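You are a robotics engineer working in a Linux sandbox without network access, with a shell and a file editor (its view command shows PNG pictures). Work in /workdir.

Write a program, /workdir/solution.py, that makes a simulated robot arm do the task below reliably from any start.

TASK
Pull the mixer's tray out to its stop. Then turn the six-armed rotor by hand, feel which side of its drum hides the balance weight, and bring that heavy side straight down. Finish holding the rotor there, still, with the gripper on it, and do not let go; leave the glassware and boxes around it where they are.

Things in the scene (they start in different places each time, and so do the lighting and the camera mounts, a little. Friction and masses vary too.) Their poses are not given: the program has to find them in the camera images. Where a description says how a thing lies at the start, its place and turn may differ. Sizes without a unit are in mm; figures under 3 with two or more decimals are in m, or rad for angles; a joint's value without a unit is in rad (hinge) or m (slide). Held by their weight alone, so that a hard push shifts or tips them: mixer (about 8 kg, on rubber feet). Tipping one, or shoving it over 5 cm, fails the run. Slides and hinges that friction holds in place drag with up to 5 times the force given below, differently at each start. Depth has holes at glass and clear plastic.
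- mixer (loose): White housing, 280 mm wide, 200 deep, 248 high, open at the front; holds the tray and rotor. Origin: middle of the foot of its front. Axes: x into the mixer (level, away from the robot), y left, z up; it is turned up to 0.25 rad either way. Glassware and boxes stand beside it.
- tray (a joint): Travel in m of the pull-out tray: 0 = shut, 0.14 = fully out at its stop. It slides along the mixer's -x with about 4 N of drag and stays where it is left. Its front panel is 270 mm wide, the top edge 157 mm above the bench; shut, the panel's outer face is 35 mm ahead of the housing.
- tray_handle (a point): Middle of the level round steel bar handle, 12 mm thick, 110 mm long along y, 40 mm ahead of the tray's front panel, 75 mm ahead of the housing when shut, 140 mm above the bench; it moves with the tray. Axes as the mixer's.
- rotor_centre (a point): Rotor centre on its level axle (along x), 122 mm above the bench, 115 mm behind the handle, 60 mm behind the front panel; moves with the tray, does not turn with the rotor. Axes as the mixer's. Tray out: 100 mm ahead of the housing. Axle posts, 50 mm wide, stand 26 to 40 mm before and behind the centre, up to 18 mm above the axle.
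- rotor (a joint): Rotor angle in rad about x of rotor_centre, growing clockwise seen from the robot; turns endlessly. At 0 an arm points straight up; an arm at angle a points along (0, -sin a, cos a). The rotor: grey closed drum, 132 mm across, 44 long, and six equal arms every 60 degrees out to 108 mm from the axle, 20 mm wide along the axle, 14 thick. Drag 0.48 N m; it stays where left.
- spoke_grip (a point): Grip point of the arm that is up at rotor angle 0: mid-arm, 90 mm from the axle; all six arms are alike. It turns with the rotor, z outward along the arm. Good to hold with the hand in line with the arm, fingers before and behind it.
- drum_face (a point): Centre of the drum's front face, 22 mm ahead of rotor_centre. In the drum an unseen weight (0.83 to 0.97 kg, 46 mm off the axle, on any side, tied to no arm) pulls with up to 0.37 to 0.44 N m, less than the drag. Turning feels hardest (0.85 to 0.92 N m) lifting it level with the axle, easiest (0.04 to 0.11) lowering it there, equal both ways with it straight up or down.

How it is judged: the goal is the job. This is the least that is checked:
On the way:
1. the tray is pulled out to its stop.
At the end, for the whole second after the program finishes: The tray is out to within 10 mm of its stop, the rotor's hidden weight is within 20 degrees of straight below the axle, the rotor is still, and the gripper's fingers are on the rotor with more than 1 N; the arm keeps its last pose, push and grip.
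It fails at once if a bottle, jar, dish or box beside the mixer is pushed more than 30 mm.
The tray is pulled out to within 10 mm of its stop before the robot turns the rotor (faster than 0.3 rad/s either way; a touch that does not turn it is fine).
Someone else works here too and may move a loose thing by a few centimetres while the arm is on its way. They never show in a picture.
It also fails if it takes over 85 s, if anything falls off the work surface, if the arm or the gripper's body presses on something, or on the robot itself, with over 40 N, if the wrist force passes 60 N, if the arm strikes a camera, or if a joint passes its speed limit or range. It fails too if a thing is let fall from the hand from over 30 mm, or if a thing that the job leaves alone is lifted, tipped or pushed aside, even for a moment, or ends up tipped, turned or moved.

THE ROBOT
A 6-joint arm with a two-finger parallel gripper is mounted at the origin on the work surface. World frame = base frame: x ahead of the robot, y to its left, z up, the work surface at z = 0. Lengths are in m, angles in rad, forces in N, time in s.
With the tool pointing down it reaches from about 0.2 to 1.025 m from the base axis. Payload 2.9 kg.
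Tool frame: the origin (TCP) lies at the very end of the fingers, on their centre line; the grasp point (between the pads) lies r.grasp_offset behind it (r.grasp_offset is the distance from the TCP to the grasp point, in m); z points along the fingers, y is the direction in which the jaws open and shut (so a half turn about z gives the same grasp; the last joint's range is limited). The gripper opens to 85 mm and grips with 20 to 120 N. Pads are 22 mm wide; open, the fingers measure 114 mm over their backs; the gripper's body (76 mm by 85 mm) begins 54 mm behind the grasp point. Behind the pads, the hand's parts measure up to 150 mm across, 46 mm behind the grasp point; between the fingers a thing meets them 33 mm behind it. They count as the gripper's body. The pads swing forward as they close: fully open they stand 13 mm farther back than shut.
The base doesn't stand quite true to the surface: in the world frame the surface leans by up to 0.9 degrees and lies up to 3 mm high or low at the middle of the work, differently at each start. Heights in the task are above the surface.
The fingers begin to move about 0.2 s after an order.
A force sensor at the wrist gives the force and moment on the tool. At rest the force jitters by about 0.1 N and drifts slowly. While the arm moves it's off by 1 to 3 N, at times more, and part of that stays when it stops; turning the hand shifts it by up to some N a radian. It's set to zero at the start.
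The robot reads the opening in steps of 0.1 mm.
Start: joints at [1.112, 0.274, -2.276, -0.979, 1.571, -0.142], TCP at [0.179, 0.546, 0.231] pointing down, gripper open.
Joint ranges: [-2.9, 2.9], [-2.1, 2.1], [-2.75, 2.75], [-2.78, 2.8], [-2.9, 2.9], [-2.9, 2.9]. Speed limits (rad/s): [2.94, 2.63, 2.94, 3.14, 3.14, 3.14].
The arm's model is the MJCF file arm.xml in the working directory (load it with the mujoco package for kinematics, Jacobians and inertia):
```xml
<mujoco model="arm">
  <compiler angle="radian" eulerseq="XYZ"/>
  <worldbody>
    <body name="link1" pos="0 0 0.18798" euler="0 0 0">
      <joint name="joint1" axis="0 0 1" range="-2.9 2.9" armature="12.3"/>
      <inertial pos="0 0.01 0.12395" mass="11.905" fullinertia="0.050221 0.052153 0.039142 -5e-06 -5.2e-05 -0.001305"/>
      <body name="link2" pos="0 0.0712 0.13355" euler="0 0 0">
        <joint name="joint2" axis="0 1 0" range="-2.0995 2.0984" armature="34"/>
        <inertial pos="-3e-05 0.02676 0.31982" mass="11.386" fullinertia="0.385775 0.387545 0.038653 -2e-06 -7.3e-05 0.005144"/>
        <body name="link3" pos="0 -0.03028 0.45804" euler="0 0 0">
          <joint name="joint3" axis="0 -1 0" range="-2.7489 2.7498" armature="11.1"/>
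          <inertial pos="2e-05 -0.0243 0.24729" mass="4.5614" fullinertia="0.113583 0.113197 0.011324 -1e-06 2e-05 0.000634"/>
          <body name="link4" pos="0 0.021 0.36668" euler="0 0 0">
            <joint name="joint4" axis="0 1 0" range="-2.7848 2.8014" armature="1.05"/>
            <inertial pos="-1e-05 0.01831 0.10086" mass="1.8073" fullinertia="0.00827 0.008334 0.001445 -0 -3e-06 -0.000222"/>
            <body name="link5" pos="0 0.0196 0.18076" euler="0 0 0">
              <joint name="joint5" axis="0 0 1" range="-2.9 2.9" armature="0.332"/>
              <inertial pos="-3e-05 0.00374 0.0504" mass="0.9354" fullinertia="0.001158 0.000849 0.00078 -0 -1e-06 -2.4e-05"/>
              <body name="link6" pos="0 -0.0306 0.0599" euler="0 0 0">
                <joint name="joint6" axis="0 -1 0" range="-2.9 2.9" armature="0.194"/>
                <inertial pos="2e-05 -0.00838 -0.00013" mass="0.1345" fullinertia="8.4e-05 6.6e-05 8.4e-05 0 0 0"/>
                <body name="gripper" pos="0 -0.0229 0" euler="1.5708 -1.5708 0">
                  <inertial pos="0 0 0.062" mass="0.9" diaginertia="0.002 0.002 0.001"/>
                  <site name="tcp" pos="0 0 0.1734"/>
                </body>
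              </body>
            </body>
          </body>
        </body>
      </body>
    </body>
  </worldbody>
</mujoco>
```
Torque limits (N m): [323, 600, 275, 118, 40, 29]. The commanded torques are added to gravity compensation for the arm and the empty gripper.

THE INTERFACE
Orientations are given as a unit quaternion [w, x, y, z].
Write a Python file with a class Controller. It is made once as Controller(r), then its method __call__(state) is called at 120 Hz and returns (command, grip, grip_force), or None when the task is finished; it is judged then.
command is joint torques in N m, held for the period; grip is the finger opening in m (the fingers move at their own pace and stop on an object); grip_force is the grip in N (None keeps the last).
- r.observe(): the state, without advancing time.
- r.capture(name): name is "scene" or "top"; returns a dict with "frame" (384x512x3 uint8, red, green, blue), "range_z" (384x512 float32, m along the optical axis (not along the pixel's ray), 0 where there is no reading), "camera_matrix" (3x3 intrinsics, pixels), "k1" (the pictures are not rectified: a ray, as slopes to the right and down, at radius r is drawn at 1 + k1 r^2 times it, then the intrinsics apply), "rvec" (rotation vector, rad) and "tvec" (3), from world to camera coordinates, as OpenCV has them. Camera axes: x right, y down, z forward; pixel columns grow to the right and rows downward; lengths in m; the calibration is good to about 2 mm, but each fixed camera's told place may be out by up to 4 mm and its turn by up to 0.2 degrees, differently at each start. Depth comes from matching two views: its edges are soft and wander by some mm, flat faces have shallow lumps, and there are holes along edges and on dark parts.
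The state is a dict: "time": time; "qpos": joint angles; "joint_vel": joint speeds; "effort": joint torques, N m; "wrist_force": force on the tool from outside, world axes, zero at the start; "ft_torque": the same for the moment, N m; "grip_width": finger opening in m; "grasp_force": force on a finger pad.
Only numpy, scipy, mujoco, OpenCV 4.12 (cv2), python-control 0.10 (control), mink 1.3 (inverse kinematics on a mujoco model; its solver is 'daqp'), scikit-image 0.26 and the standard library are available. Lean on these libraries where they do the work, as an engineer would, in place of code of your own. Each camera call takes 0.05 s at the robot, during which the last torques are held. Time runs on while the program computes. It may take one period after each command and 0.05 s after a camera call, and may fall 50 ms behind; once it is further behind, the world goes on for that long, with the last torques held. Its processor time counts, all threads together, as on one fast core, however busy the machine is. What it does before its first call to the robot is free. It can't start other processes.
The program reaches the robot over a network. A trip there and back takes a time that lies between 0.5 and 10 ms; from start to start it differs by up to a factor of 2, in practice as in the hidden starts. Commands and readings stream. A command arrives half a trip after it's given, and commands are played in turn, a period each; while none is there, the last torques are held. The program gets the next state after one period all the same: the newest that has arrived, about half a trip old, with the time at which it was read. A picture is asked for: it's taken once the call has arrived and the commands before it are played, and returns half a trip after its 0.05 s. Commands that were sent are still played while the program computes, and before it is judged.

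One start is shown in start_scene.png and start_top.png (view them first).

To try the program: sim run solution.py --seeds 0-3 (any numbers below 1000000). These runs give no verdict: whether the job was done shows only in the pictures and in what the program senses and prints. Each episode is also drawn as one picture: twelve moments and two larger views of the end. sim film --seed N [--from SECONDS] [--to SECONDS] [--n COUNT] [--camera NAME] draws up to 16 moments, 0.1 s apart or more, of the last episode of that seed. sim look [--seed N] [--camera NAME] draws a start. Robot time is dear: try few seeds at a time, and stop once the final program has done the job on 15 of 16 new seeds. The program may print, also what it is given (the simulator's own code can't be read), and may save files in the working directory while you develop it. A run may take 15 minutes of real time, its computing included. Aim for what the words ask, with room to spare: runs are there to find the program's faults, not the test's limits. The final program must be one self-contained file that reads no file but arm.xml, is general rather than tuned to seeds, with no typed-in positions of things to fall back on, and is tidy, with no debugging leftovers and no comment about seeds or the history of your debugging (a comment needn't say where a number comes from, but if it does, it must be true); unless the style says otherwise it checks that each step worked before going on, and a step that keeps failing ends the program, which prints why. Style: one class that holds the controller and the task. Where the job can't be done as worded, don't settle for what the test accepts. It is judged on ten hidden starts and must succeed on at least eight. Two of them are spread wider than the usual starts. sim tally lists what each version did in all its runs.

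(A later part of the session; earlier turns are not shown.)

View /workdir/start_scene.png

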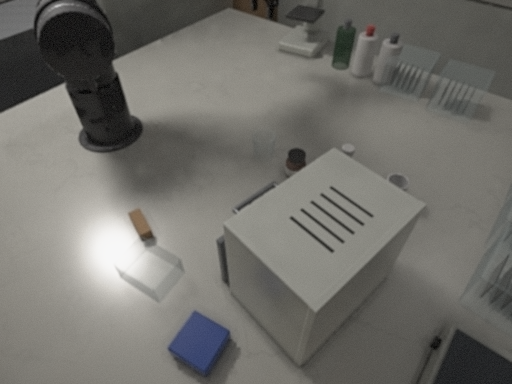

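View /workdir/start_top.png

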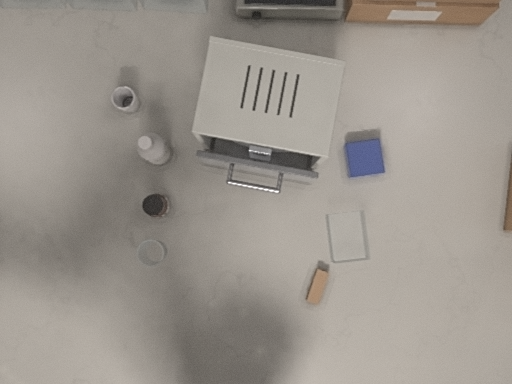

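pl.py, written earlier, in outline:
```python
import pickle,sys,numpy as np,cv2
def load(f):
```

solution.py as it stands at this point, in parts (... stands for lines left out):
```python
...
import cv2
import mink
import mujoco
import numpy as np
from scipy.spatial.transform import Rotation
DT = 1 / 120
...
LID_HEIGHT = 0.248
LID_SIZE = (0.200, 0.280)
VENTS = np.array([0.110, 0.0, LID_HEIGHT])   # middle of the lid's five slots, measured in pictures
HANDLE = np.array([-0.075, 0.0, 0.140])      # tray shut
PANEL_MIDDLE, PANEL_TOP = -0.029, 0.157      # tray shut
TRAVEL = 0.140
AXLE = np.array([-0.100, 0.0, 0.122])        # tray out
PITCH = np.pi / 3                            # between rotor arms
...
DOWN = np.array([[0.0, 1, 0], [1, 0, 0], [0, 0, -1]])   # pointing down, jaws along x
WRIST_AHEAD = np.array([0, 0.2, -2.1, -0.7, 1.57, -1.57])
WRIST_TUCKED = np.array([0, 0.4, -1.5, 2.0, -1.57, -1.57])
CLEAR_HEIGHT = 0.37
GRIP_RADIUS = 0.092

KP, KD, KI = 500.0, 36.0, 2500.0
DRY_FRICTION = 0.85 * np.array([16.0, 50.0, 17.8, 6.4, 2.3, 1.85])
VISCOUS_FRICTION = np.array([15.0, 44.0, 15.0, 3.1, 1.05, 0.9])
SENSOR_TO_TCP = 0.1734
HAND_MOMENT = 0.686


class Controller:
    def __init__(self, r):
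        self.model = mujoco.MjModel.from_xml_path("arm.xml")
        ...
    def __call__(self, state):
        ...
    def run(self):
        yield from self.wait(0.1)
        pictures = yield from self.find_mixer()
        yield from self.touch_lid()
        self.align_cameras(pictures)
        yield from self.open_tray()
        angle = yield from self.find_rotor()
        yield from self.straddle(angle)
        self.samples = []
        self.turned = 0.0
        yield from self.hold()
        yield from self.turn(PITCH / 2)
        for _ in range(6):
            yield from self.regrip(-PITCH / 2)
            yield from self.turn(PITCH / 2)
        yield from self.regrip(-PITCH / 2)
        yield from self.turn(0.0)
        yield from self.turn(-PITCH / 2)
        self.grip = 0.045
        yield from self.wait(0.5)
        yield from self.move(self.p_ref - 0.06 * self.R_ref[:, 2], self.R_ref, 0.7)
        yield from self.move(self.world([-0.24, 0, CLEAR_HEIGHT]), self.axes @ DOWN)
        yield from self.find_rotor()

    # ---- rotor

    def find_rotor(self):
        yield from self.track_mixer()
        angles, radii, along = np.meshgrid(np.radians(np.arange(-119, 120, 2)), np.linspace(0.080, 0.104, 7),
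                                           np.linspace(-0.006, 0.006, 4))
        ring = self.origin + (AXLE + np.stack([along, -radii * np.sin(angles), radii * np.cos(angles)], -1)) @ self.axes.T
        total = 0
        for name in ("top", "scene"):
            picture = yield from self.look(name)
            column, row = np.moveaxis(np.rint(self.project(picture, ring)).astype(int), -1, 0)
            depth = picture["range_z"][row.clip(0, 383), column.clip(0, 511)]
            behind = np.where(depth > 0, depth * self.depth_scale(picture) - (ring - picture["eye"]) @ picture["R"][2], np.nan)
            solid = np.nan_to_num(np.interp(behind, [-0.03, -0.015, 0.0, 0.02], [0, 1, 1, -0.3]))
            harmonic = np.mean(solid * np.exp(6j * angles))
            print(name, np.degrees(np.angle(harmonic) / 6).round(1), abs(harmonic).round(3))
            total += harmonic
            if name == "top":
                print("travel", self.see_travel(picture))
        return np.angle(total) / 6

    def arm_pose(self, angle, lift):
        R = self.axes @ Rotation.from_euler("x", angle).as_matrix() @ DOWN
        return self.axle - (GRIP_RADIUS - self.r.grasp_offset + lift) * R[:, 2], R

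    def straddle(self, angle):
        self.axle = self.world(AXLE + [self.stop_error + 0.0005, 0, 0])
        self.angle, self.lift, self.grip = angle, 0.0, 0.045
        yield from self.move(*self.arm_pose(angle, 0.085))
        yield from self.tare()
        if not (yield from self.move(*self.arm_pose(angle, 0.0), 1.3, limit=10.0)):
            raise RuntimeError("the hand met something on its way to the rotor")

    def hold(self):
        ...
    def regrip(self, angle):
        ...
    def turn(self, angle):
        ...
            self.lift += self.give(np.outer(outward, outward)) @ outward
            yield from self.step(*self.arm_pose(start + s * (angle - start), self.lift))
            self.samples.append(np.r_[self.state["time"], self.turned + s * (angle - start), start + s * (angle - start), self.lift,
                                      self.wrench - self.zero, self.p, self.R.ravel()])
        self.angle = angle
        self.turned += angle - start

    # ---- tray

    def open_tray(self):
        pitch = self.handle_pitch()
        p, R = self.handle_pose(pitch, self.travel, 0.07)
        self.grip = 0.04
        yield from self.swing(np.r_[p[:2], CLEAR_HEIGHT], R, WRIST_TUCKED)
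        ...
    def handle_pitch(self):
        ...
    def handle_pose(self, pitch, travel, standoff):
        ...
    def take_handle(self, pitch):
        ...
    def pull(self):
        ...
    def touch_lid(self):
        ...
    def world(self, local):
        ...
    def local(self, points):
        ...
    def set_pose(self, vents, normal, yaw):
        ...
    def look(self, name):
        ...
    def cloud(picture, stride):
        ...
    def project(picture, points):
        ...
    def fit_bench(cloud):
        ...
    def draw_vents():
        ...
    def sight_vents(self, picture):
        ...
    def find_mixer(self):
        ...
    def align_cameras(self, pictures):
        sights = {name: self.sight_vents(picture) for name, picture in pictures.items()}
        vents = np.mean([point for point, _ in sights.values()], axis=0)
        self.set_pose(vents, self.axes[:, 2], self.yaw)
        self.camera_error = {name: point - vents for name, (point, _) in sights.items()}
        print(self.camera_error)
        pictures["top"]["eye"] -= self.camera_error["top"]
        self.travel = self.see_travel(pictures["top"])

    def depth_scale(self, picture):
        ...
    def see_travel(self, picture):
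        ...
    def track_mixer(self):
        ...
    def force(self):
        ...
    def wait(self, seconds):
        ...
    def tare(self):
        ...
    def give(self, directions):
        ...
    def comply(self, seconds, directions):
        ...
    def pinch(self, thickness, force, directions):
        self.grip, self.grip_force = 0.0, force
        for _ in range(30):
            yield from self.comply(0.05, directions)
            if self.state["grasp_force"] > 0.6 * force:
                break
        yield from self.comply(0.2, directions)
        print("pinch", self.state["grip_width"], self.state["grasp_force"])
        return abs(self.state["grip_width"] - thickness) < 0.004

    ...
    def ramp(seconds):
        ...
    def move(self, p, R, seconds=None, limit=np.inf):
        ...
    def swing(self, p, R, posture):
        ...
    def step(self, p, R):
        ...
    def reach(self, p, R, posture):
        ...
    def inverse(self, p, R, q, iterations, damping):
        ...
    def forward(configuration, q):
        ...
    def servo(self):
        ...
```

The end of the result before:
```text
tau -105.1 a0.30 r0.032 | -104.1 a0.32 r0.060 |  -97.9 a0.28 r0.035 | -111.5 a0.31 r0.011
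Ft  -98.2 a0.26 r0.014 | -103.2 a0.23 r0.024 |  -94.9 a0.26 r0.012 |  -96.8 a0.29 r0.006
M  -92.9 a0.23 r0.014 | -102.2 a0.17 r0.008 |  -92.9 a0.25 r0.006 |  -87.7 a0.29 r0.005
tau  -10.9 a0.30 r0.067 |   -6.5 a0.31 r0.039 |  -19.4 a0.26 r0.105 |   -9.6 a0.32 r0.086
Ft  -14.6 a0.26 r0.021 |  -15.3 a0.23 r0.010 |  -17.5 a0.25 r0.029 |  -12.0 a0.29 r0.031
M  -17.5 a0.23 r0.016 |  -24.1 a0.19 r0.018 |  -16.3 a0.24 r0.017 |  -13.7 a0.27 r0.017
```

```bash
cd /workdir; cat > lev.py <<'E'
from pl import *
for f in sys.argv[1:]:
    d=load(f);t=d['t'];R=d['R'];M=d['M']-.69*np.cross(R[:,:,2],[0,0,-1.])-d['z'][:,3:];F=d['F']-d['z'][:,:3]
    Fl=np.einsum('nji,nj->ni',R,F);Ml=np.einsum('nji,nj->ni',R,M)
    k=np.flatnonzero((np.linalg.norm(F,axis=1)>5)&(t>3)&(t<20)&(d['gf']<20))[:14]
    for i in k: print('%.2f'%t[i],Fl[i].round(1),Ml[i].round(3),d['w'][i].round(4),d['gf'][i].round(1),'L=',round(-Ml[i,0]/Fl[i,1],3))
    k=(d['gf']>55)
    # rotor pinch: moment about tangent vs axial force
    print('fit',np.linalg.lstsq(np.c_[Fl[k,1],Fl[k,2],np.ones(k.sum())],Ml[k,0],rcond=None)[0],np.linalg.lstsq(np.c_[Fl[k,0],Fl[k,2],np.ones(k.sum())],Ml[k,1],rcond=None)[0])
d=load(sys.argv[2]);t=d['t'];k=(t>26)&(t<58);R=d['R'];A=d['axes'];tang=np.cross(A[:,0],-R[:,:,2]);Ft=(d['F']*tang).sum(1)
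M=(d['M']-.69*np.cross(R[:,:,2],[0,0,-1.]))@A[:,0]
plot(t[k],[('free Ft',(Ft*(d['gf']<.1)).clip(-3,3)[k]),('tare',(d['z'][:,:3]*tang).sum(1)[k]),('Mg',(-.155*Ft-M)[k]),('M',M[k])])
E
python lev.py data/run_22768_7506.pkl data/run_22769_2845.pkl
```

View /workdir/pics/a.png

```text
5.13 [-0.  -3.2 -8.8] [0.552 0.052 0.006] -0.0 5.1 L= 0.17
5.14 [-0.3 -5.3 -8.6] [0.951 0.022 0.008] -0.0 4.2 L= 0.18
5.15 [ -0.4  -5.1 -13.1] [ 0.935 -0.015  0.01 ] -0.0 7.0 L= 0.184
5.16 [  0.2  -4.3 -11.1] [0.797 0.074 0.008] -0.0 5.8 L= 0.186
5.17 [ 0.1 -4.  -7.7] [0.729 0.073 0.011] -0.0 3.7 L= 0.183
5.17 [-0.1 -4.  -9.3] [0.72  0.015 0.007] -0.0 4.9 L= 0.18
5.18 [  0.1  -4.1 -10.3] [0.773 0.043 0.009] -0.0 5.4 L= 0.187
5.19 [ 0.3 -4.1 -9.2] [0.766 0.086 0.009] -0.0 4.8 L= 0.187
5.20 [ 0.2 -3.8 -8.8] [0.714 0.071 0.014] -0.0 4.6 L= 0.188
5.21 [ 0.3 -3.2 -6.8] [0.575 0.058 0.011] 0.0 3.8 L= 0.182
13.19 [-0.1  5.6 -0.6] [-1.004  0.016 -0.008] 0.0151 2.8 L= 0.18
13.20 [ 0.2  6.6 -0.7] [-1.132  0.041 -0.004] 0.015 3.0 L= 0.172
13.21 [ 0.2  6.9 -0.7] [-1.239e+00  2.900e-02 -1.000e-03] 0.0149 3.4 L= 0.181
13.22 [ 0.3  7.  -1.1] [-1.294  0.027  0.002] 0.0149 3.6 L= 0.184
fit [-0.19145651  0.00019383 -0.02056464] [ 0.13230668 -0.00114386 -0.08403443]
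4.84 [-0.1 -2.1 -8.6] [ 0.366 -0.005 -0.003] 0.0 4.9 L= 0.173
4.85 [ -0.1  -4.4 -10.2] [ 0.924 -0.043  0.002] -0.0 4.9 L= 0.209
4.86 [  0.   -4.7 -14.7] [ 0.935 -0.038 -0.002] -0.0 7.7 L= 0.2
4.87 [  0.4  -3.9 -11.4] [ 0.766  0.1   -0.001] -0.0 5.8 L= 0.196
4.88 [ 0.2 -3.4 -8.3] [ 0.694  0.017 -0.003] -0.0 3.8 L= 0.203
4.88 [ -0.1  -3.4 -10.6] [ 0.656 -0.047 -0.007] 0.0 5.5 L= 0.192
4.89 [  0.2  -3.7 -10.7] [0.745 0.048 0.006] -0.0 5.5 L= 0.201
4.90 [ 0.5 -3.5 -9.4] [0.686 0.102 0.002] 0.0 4.8 L= 0.196
4.91 [ 0.6 -2.4 -6.2] [ 0.473  0.085 -0.003] 0.0 3.4 L= 0.198
12.89 [ 0.1 -8.8 -1.8] [ 1.639 -0.021  0.01 ] 0.0121 4.5 L= 0.185
12.90 [  0.1 -11.1  -1.4] [ 1.958 -0.054  0.005] 0.0119 5.2 L= 0.177
12.91 [ -0.1 -11.3  -1.5] [ 2.115 -0.061  0.01 ] 0.0117 6.0 L= 0.187
12.92 [ 0.1 -9.7 -2.6] [ 1.847 -0.024  0.016] 0.0116 7.2 L= 0.19
12.93 [ 0.  -8.4 -4.4] [ 1.607 -0.017  0.025] 0.0116 8.0 L= 0.192
fit [-0.18506032 -0.00050914 -0.01867762] [ 0.13757986  0.00052652 -0.09309576]
```

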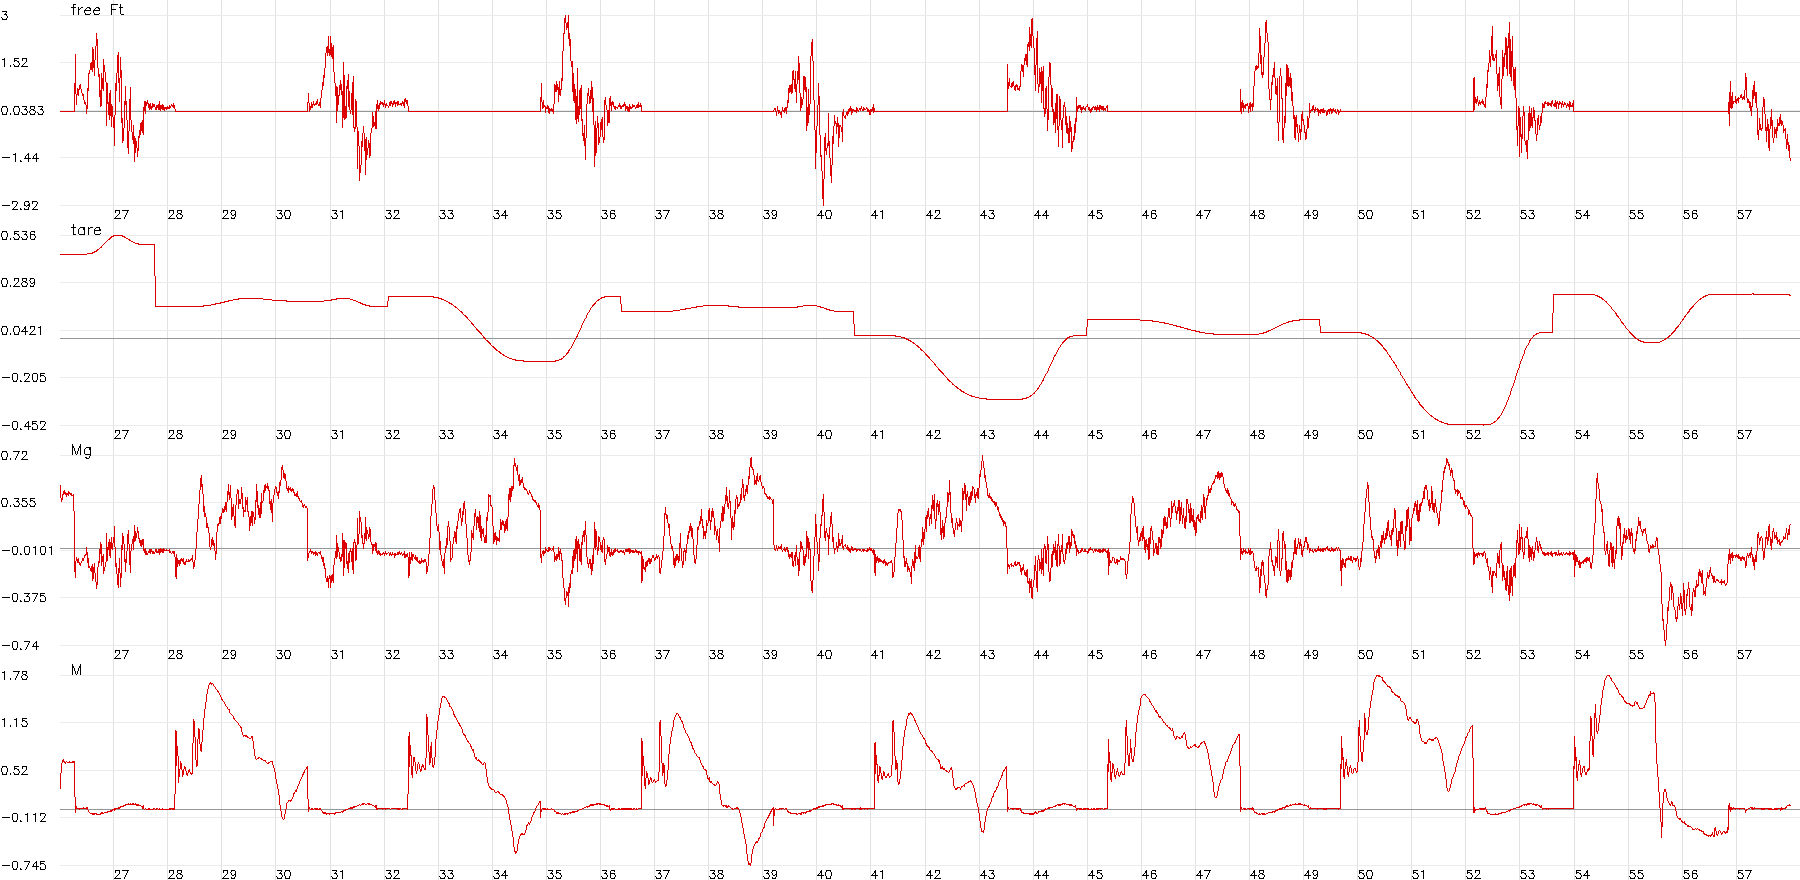

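```bash
cd /workdir; python - <<'E'
s=open('solution.py').read()
def rep(a,b):
    global s
    assert s.count(a)==1,a
    s=s.replace(a,b)
def between(a,b,new):
    global s
    i=s.index(a);j=s.index(b,i);s=s[:i]+new+s[j:]
rep("SENSOR_TO_TCP = 0.1734","SENSOR_TO_TCP = 0.1963\nFEEL_ANGLE = np.radians(6)")
rep("0.686","0.69")
rep("0.85 * np.array","0.9 * np.array")
between("        self.samples = []","    # ---- rotor","""        self.samples = []
        self.turned = 0.0
        yield from self.hold()
        bottom = yield from self.survey()
        yield from self.turn_by(bottom - self.turned)
        yield from self.check_balance()

    def survey(self):
        places, moments, torques = [], [], []
        for _ in range(6):
            yield from self.turn(PITCH / 2)
            yield from self.regrip(-PITCH / 2)
            place, moment, torque = yield from self.feel(FEEL_ANGLE)
            places.append(place), moments.append(moment), torques.append(torque)
        waves = np.exp(1j * np.array(places))
        for y in (moments, torques):
            c = 2 * np.mean(y * waves)
            print(np.round(y, 3), np.degrees(np.angle(c)).round(1), abs(c).round(3), np.std(y - np.real(c / waves)).round(3))
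        hardest = np.angle(np.mean(moments * waves))
        return hardest - np.pi / 2

    def turn_by(self, amount):
        amount = (amount + np.pi) % (2 * np.pi) - np.pi
        print("turn by", np.degrees(amount))
        edge = np.copysign(PITCH / 2, amount)
        while abs(self.angle + amount) > PITCH / 2 + 0.05:
            amount -= edge - self.angle
            yield from self.turn(edge)
            yield from self.regrip(-edge)
        yield from self.turn(self.angle + amount)

    def check_balance(self):
        aim = self.angle
        yield from self.regrip(aim)
        _, _, forth = yield from self.feel(FEEL_ANGLE)
        _, _, back = yield from self.feel(-FEEL_ANGLE)
        print("balance", forth, back, np.degrees((forth + back) / 2 / 0.4 - FEEL_ANGLE / 2), "hand", np.degrees(aim))
        yield from self.comply(0.4, np.eye(3) * 0)

""")
rep("self.stop_error + 0.0005","self.stop_error + 0.001")
between("    def arm_pose","    # ---- tray","""    def arm_pose(self, angle, lift=0.0, shift=0.0):
        R = self.axes @ Rotation.from_euler("x", angle).as_matrix() @ DOWN
        return self.axle + shift * R[:, 1] - (GRIP_RADIUS - self.r.grasp_offset + lift) * R[:, 2], R

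    def straddle(self, angle):
        self.axle = self.world(AXLE + [self.stop_error + 0.001, 0, 0])
        self.angle, self.slack, self.grip = angle, np.zeros(2), 0.045
        yield from self.move(*self.arm_pose(angle, 0.085))
        yield from self.tare()
        if not (yield from self.move(*self.arm_pose(angle), 1.3, limit=10.0)):
            raise RuntimeError("the hand met something on its way to the rotor")

    def hold(self):
        yield from self.tare()
        if not (yield from self.pinch(0.020, 60.0, np.zeros((3, 3)))):
            raise RuntimeError("no rotor arm between the fingers")

    def regrip(self, angle):
        self.grip = 0.045
        yield from self.wait(0.4)
        start, slack = self.angle, self.slack
        for s in self.ramp(0.2 + abs(angle - start) / 1.15):
            yield from self.step(*self.arm_pose(start + s * (angle - start), *slack * (1 - s)))
        self.angle, self.slack = angle, np.zeros(2)
        yield from self.hold()

    def turn_step(self, angle):
        free = np.array([-self.R_ref[:, 2], self.R_ref[:, 1]])
        self.slack += free @ self.give(free.T @ free)
        self.turned += angle - self.angle
        self.angle = angle
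        self.samples.append(np.r_[self.state["time"], self.turned, angle, self.slack[0], self.wrench - self.zero, self.p, self.R.ravel()])
        yield from self.step(*self.arm_pose(angle, *self.slack))

    def turn(self, angle):
        for angle in self.angle + (angle - self.angle) * self.ramp(0.4 + abs(angle - self.angle) / 0.9):
            yield from self.turn_step(angle)

    def feel(self, amount):
        readings = []
        speed = np.minimum(1.0, np.minimum(np.arange(1, 145), np.arange(144, 0, -1)) / 15)
        for angle in self.angle + amount * np.cumsum(speed) / speed.sum():
            yield from self.turn_step(angle)
            moment = (self.wrench - self.zero)[3:]
            lever = self.p - SENSOR_TO_TCP * self.R[:, 2] - self.axle
            readings.append([self.turned, moment @ self.axes[:, 0], -(moment + np.cross(lever, self.force)) @ self.axes[:, 0]])
        return np.mean(readings[50:-12], axis=0)

""")
s=s.replace('''        print("pinch", self.state["grip_width"], self.state["grasp_force"])\n''','').replace("        print(self.camera_error)\n","")
open('solution.py','w').write(s)
E
cat solution.py devtail.py > dev.py; sim run dev.py --seeds 11-14
```

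```text
seed 11: ran (66.86 s, 0.4 s of it while the program computed)
  peaks (forces smoothed over 0.04 s; joint_speed as a share of its limit): {'wrist_N': 19.48, 'joint_speed': 0.67}
  printed:
    lid 0.0023420808650976587
    top 0.85 None
    scene 0.99 [-0.0001  0.     -0.    ]
    top 0.67 None
    scene 0.99 [ 0.0001  0.     -0.    ]
    pull 0.13825572622192625 0.0017442737780737627 9.690446636482866
    stop error 0.0016725944560078447
    top 0.99 [-0.0004 -0.     -0.    ]
    scene 0.99 [-0.0004 -0.0001 -0.    ]
    top 25.5 0.159
    travel 0.13527633428080293
    scene 24.5 0.11
    [1.195 0.909 0.644 0.64  0.992 1.344] -29.4 0.366 0.033
    [1.333 1.075 0.679 0.738 1.058 1.414] -23.8 0.384 0.029
    turn by -70.28468714636479
    balance 0.9279433039944647 -1.0349816251063404 -10.666055057345671 hand 25.71531285363521
    data/run_23034_2845.pkl origin [ 0.556 -0.073 -0.002] yaw -0.234 travel 0.0
seed 12: ran (69.25 s, 0.4 s of it while the program computed)
  peaks (forces smoothed over 0.04 s; joint_speed as a share of its limit): {'wrist_N': 21.63, 'joint_speed': 0.66}
  printed:
    lid 0.00370500919853469
    top 0.95 [ 0.0008 -0.     -0.    ]
    scene 0.98 [-0. -0. -0.]
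    top 0.76 None
    scene 0.98 [-0.0005 -0.     -0.    ]
    pull 0.13556262159528665 -0.002191851505747383 12.659943929882978
    stop error -0.0018906049645022551
    top 0.99 [-0.0001  0.     -0.    ]
    scene 0.98 [-0.0002  0.     -0.    ]
    top -17.9 0.168
    travel 0.13552945503416144
    scene -15.3 0.196
    [0.124 0.21  0.555 0.79  0.731 0.401] -112.1 0.351 0.009
    [0.367 0.362 0.777 1.086 1.17  0.631] -104.0 0.442 0.047
    turn by 165.4049562717724
    balance 0.7090341569881643 -0.7644632971619568 -6.9698197424966875 hand 21.404956271772395
    data/run_23041_5805.pkl origin [0.666 0.065 0.001] yaw -0.161 travel 0.0066
seed 13: ran (72.15 s, 0.17 s of it while the program computed)
  peaks (forces smoothed over 0.04 s; joint_speed as a share of its limit): {'wrist_N': 19.9, 'joint_speed': 0.67}
  printed:
    lid -0.0035218517099788733
    top 0.99 [-0. -0.  0.]
    scene 0.96 [ 0. -0.  0.]
    top 0.99 [-0. -0.  0.]
    scene 0.96 [ 0. -0.  0.]
    pull 0.1395557262219212 0.0004442737780788186 11.663361351398589
    stop error -0.00022193651650236857
    top 0.99 [-0.0003  0.      0.    ]
    scene 0.96 [-0.0002  0.      0.    ]
    top 25.6 0.176
    travel 0.13782137190656132
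    scene 25.5 0.21
    [0.369 0.364 0.582 0.876 0.922 0.635] -136.7 0.309 0.014
    [0.705 0.717 0.965 1.193 1.483 1.206] -122.3 0.384 0.068
    turn by -177.21220701093594
    balance 0.9673327348353246 -1.0372204255436155 -8.005337146875911 hand -21.212207010935938
    data/run_23040_3760.pkl origin [ 0.7   -0.016 -0.001] yaw -0.122 travel 0.0
seed 14: ran (71.05 s, 2.11 s of it while the program computed)
  peaks (forces smoothed over 0.04 s; joint_speed as a share of its limit): {'wrist_N': 20.81, 'joint_speed': 0.67}
  printed:
    lid 1.675912824673308e-05
    top 0.99 [ 0. -0. -0.]
    scene 0.97 [ 0. -0.  0.]
    top 0.98 [0.0002 0.     0.    ]
    scene 0.97 [0. 0. 0.]
    pull 0.1309836175379302 0.001567094266593072 11.746466353209252
    stop error 0.0007269026412055794
    top 0.99 [-0.0005 -0.      0.    ]
    scene 0.97 [-0.0004  0.     -0.    ]
    top 1.9 0.11
    travel 0.1312887179922258
    scene 1.2 0.166
    [0.569 0.788 1.123 1.224 1.127 0.815] -146.0 0.326 0.032
    [0.636 0.719 1.188 1.555 1.205 0.759] -145.6 0.459 0.06
    turn by 149.47467423616928
    balance 1.0750692889279585 -0.9423683256288744 6.50400641794744 hand 5.474674236169294
    data/run_23029_6700.pkl origin [ 0.656  0.048 -0.   ] yaw 0.183 travel 0.0074
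seed 11 drawn, picture: /workdir/pics/film_19_11.png
seed 12 drawn, picture: /workdir/pics/film_19_12.png
seed 13 drawn, picture: /workdir/pics/film_19_13.png
seed 14 drawn, picture: /workdir/pics/film_19_14.png
4 run
```

```bash
cd /workdir; cat > an2.py <<'E'
from pl import *
ims=[]
for n,f in enumerate(sys.argv[1:]):
    d=load(f);S=np.array(d['extra']['samples']);A=d['axes'];ax=d['extra']['axle']
    t,turned,ang,lift=S[:,:4].T;F=S[:,4:7];M=S[:,7:10];p=S[:,10:13];R=S[:,13:].reshape(-1,3,3)
    z=R[:,:,2];x=A[:,0];tang=np.cross(x,-z)
    Ft=-(F*tang).sum(1);Mx=M@x;Fr=(F*-z).sum(1)
    tau=-((M+np.cross(p-.1963*z-ax,F))@x)
    st=np.flatnonzero(np.diff(t)>.3)+1;L=st[2]-st[1];idx=np.array([np.arange(a,a+L) for a in st[:6]]).T
    pair=lambda y:np.c_[y[idx][:,:3]+y[idx][:,3:]]/2
    plot(np.arange(L)/120,[('M',Mx[idx]),('Mpair',pair(Mx)),('tau',tau[idx]),('Mg',(tau-.092*Ft)[idx]),('Fr',Fr[idx]),('Fx',(F@x)[idx]),('lift',lift[idx]*1e3)],out='/tmp/x.png',W=480,H=200)
    ims.append(cv2.imread('/tmp/x.png'))
cv2.imwrite('pics/a.png',np.hstack(ims))
E
python an2.py data/run_23034_2845.pkl data/run_23041_5805.pkl data/run_23040_3760.pkl data/run_23029_6700.pkl
```

View /workdir/pics/a.png

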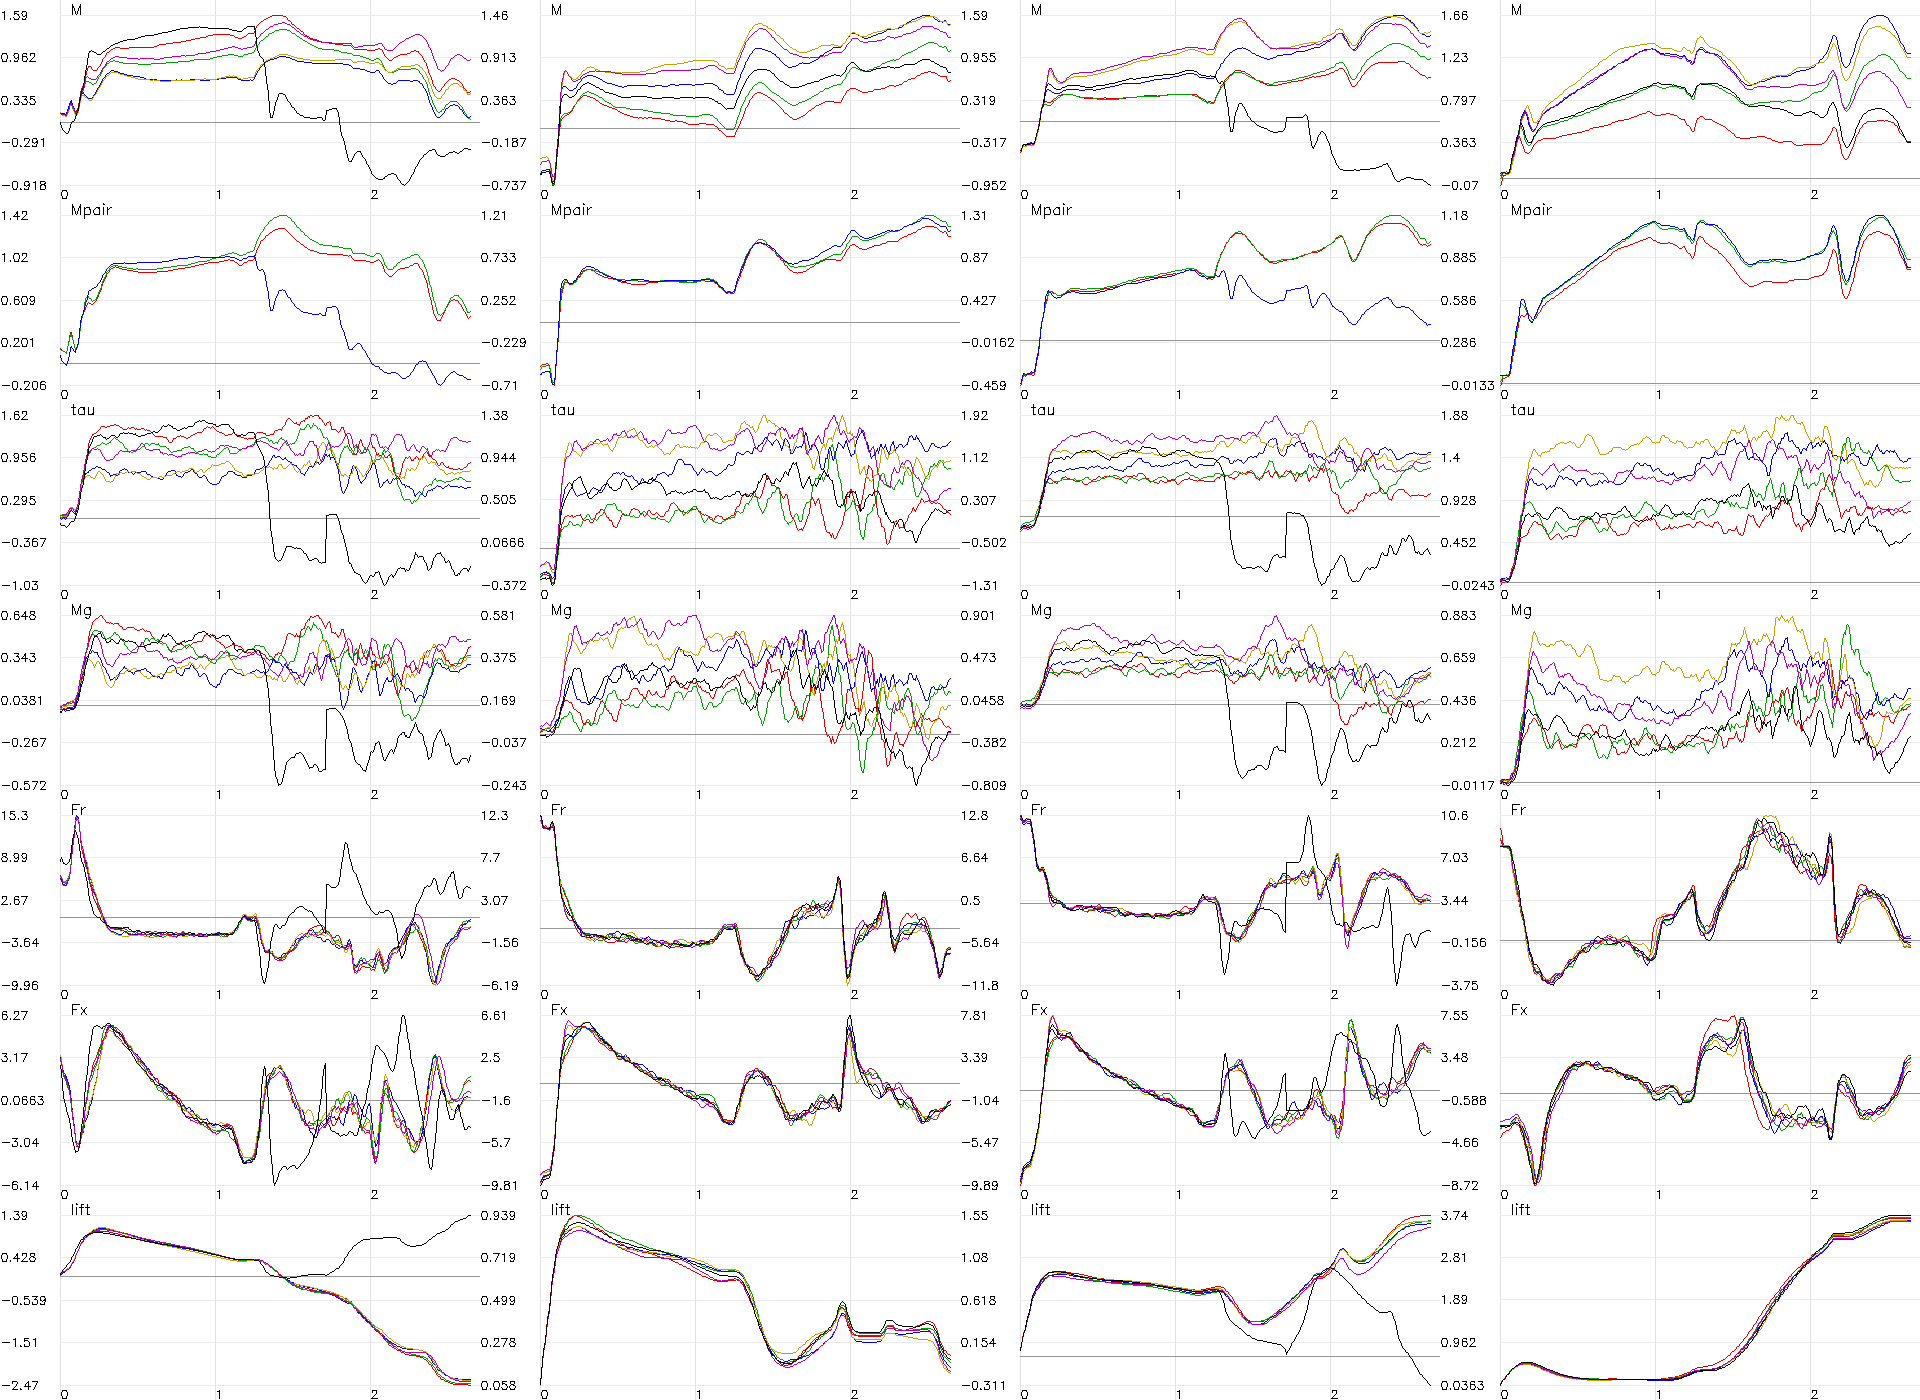

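```bash
cd /workdir; cat > fit2.py <<'E'
from pl import *
tot={}
for n,f in enumerate(sys.argv[1:]):
    d=load(f);S=np.array(d['extra']['samples']);A=d['axes'];ax=d['extra']['axle']
    t,turned,ang,lift=S[:,:4].T;F=S[:,4:7];M=S[:,7:10];p=S[:,10:13];R=S[:,13:].reshape(-1,3,3)
    Z=d['z'][np.searchsorted(d['t'],t)]
    z=R[:,:,2];x=A[:,0];tang=np.cross(x,-z);Mx=M@x
    T=lambda F:-((M+np.cross(p-.1963*z-ax,F))@x)
    st=np.flatnonzero(np.diff(t)>.3)+1;idx=np.array([np.arange(a,a+144) for a in st[:6]])
    print(f,'tare t',((Z[:,:3]*tang).sum(1)[st[:6]]*.27).round(3))
    Ft=-(F*tang).sum(1)
    for nm,y,lo,hi,tr in(('tau',T(F),50,132,0),('tau30',T(F),30,132,0),('tauearly',T(F),30,70,0),('tauraw',T(F+Z[:,:3]),30,132,0),('tauhalf',T(F+Z[:,:3]/2),30,132,0),('Ft',Ft*.092,50,132,0),('Fttr',Ft*.092,50,132,1),('M',Mx,50,132,0),('Mtr',Mx,50,132,1),('Mtr-late',Mx,100,132,1)):
        Y=y[idx[:,lo:hi]].mean(1);P=turned[idx[:,lo:hi]].mean(1);B=np.c_[np.cos(P),np.sin(P),np.ones(6),np.arange(6)][:,:3+tr]
        c=np.linalg.lstsq(B,Y,rcond=None)[0];r=np.sqrt(((Y-B@c)**2).sum()/(3-tr));tot.setdefault(nm,[]).append(r/np.hypot(*c[:2]))
        print('   %-9s %6.1f a%.2f r%.3f'%(nm,np.degrees(np.arctan2(c[1],c[0])),np.hypot(*c[:2]),r),(Y-B@c).round(2))
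for k,v in tot.items(): print(k,np.degrees(np.sqrt(np.mean(np.square(v))/3)).round(1))
E
python fit2.py data/run_23034_2845.pkl data/run_23041_5805.pkl data/run_23040_3760.pkl data/run_23029_6700.pkl
python - <<'E'
from pl import *
d=load('data/run_23040_3760.pkl');t=d['t'];k=(t>30)&(t<48);R=d['R'];A=d['axes'];x=A[:,0];z=R[:,:,2]
M=d['M']-.69*np.cross(z,[0,0,-1.]);tau=-((M+np.cross(d['p']-.1963*z-d['extra']['axle'],d['F']))@x)
plot(t[k],[('tau',tau[k]),('F',np.clip(d['F']@A,-3,3)[k]),('v',d['v'][k])],H=330)
E
```

View /workdir/pics/a.png

```text
data/run_23034_2845.pkl tare t [-0.005  0.119  0.031  0.103  0.091  0.063]
   tau        -23.5 a0.38 r0.041 [-0.04  0.04 -0.03  0.01 -0.01  0.02]
   tau30      -20.4 a0.38 r0.036 [-0.03  0.04 -0.03  0.01  0.    0.01]
   tauearly   -13.2 a0.38 r0.046 [ 0.    0.03 -0.03 -0.01  0.05 -0.04]
   tauraw     -18.7 a0.41 r0.020 [ 0.01 -0.02  0.02 -0.   -0.01  0.  ]
   tauhalf    -19.6 a0.40 r0.010 [-0.01  0.01 -0.01  0.   -0.    0.01]
   Ft         -26.4 a0.25 r0.025 [-0.03  0.02  0.   -0.01 -0.01  0.02]
   Fttr       -18.5 a0.25 r0.009 [-0.    0.01 -0.01  0.    0.   -0.  ]
   M          -29.4 a0.36 r0.047 [-0.05  0.01  0.03 -0.03 -0.01  0.05]
   Mtr        -18.8 a0.36 r0.014 [ 0.   -0.01  0.01 -0.01  0.    0.  ]
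   Mtr-late   -20.4 a0.40 r0.013 [-0.    0.    0.01 -0.01  0.01 -0.  ]
data/run_23041_5805.pkl tare t [ 0.045 -0.004  0.075  0.06   0.139  0.019]
   tau       -103.8 a0.44 r0.066 [ 0.03 -0.    0.01 -0.04  0.07 -0.07]
   tau30     -103.1 a0.44 r0.060 [ 0.03  0.   -0.   -0.03  0.07 -0.07]
   tauearly  -103.1 a0.44 r0.052 [ 0.01  0.04 -0.04 -0.    0.05 -0.05]
   tauraw    -103.6 a0.39 r0.029 [ 0.01  0.02 -0.03  0.    0.02 -0.03]
   tauhalf   -103.3 a0.42 r0.042 [ 0.02  0.01 -0.01 -0.01  0.05 -0.05]
   Ft        -107.5 a0.27 r0.023 [ 0.01 -0.    0.01 -0.02  0.03 -0.02]
   Fttr      -105.5 a0.28 r0.025 [-0.    0.    0.01 -0.02  0.02 -0.01]
   M         -112.1 a0.35 r0.012 [-0.01  0.    0.01 -0.01  0.    0.01]
   Mtr       -113.6 a0.34 r0.011 [ 0.   -0.    0.01 -0.01  0.01 -0.  ]
   Mtr-late  -112.7 a0.40 r0.006 [ 0.   -0.01  0.    0.   -0.    0.  ]
data/run_23040_3760.pkl tare t [-0.075 -0.071 -0.137 -0.12   0.028 -0.017]
   tau       -122.3 a0.39 r0.097 [-0.09  0.05  0.05 -0.1   0.06  0.03]
   tau30     -122.8 a0.39 r0.093 [-0.09  0.05  0.04 -0.1   0.06  0.03]
   tauearly  -123.9 a0.41 r0.094 [-0.07  0.07  0.01 -0.09  0.09 -0.  ]
   tauraw    -131.5 a0.36 r0.059 [-0.06  0.01  0.04 -0.06  0.02  0.04]
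   tauhalf   -127.0 a0.37 r0.074 [-0.07  0.03  0.04 -0.08  0.04  0.03]
   Ft        -128.6 a0.23 r0.035 [-0.03  0.02  0.01 -0.04  0.03  0.01]
   Fttr      -130.9 a0.21 r0.036 [-0.01  0.02  0.   -0.03  0.03 -0.01]
   M         -136.7 a0.31 r0.021 [-0.    0.02 -0.02 -0.    0.02 -0.02]
   Mtr       -135.9 a0.32 r0.024 [-0.01  0.02 -0.01 -0.    0.02 -0.01]
   Mtr-late  -135.9 a0.37 r0.023 [-0.01  0.02 -0.01 -0.    0.02 -0.01]
data/run_23029_6700.pkl tare t [ 0.006 -0.081 -0.015  0.067 -0.029 -0.083]
   tau       -145.4 a0.46 r0.085 [ 0.08 -0.05 -0.04  0.08 -0.05 -0.04]
   tau30     -144.2 a0.46 r0.079 [ 0.08 -0.04 -0.03  0.08 -0.04 -0.04]
   tauearly  -140.9 a0.49 r0.074 [ 0.08 -0.04 -0.04  0.07 -0.02 -0.05]
   tauraw    -143.5 a0.42 r0.026 [ 0.01 -0.   -0.02  0.03 -0.02  0.  ]
   tauhalf   -143.9 a0.44 r0.051 [ 0.05 -0.02 -0.03  0.05 -0.03 -0.02]
   Ft        -145.7 a0.27 r0.015 [ 0.01 -0.01 -0.    0.01 -0.01 -0.  ]
   Fttr      -143.5 a0.27 r0.015 [ 0.   -0.01 -0.    0.01 -0.01  0.01]
   M         -146.0 a0.33 r0.044 [-0.04  0.02  0.03 -0.04  0.01  0.03]
   Mtr       -154.6 a0.30 r0.031 [-0.01  0.    0.01 -0.03  0.03 -0.01]
   Mtr-late  -156.9 a0.32 r0.056 [-0.01  0.    0.03 -0.05  0.05 -0.02]
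tau 6.0
tau30 5.6
tauearly 5.3
tauraw 3.2
tauhalf 4.2
Ft 3.4
Fttr 3.4
M 3.3
Mtr 2.3
Mtr-late 3.1
```

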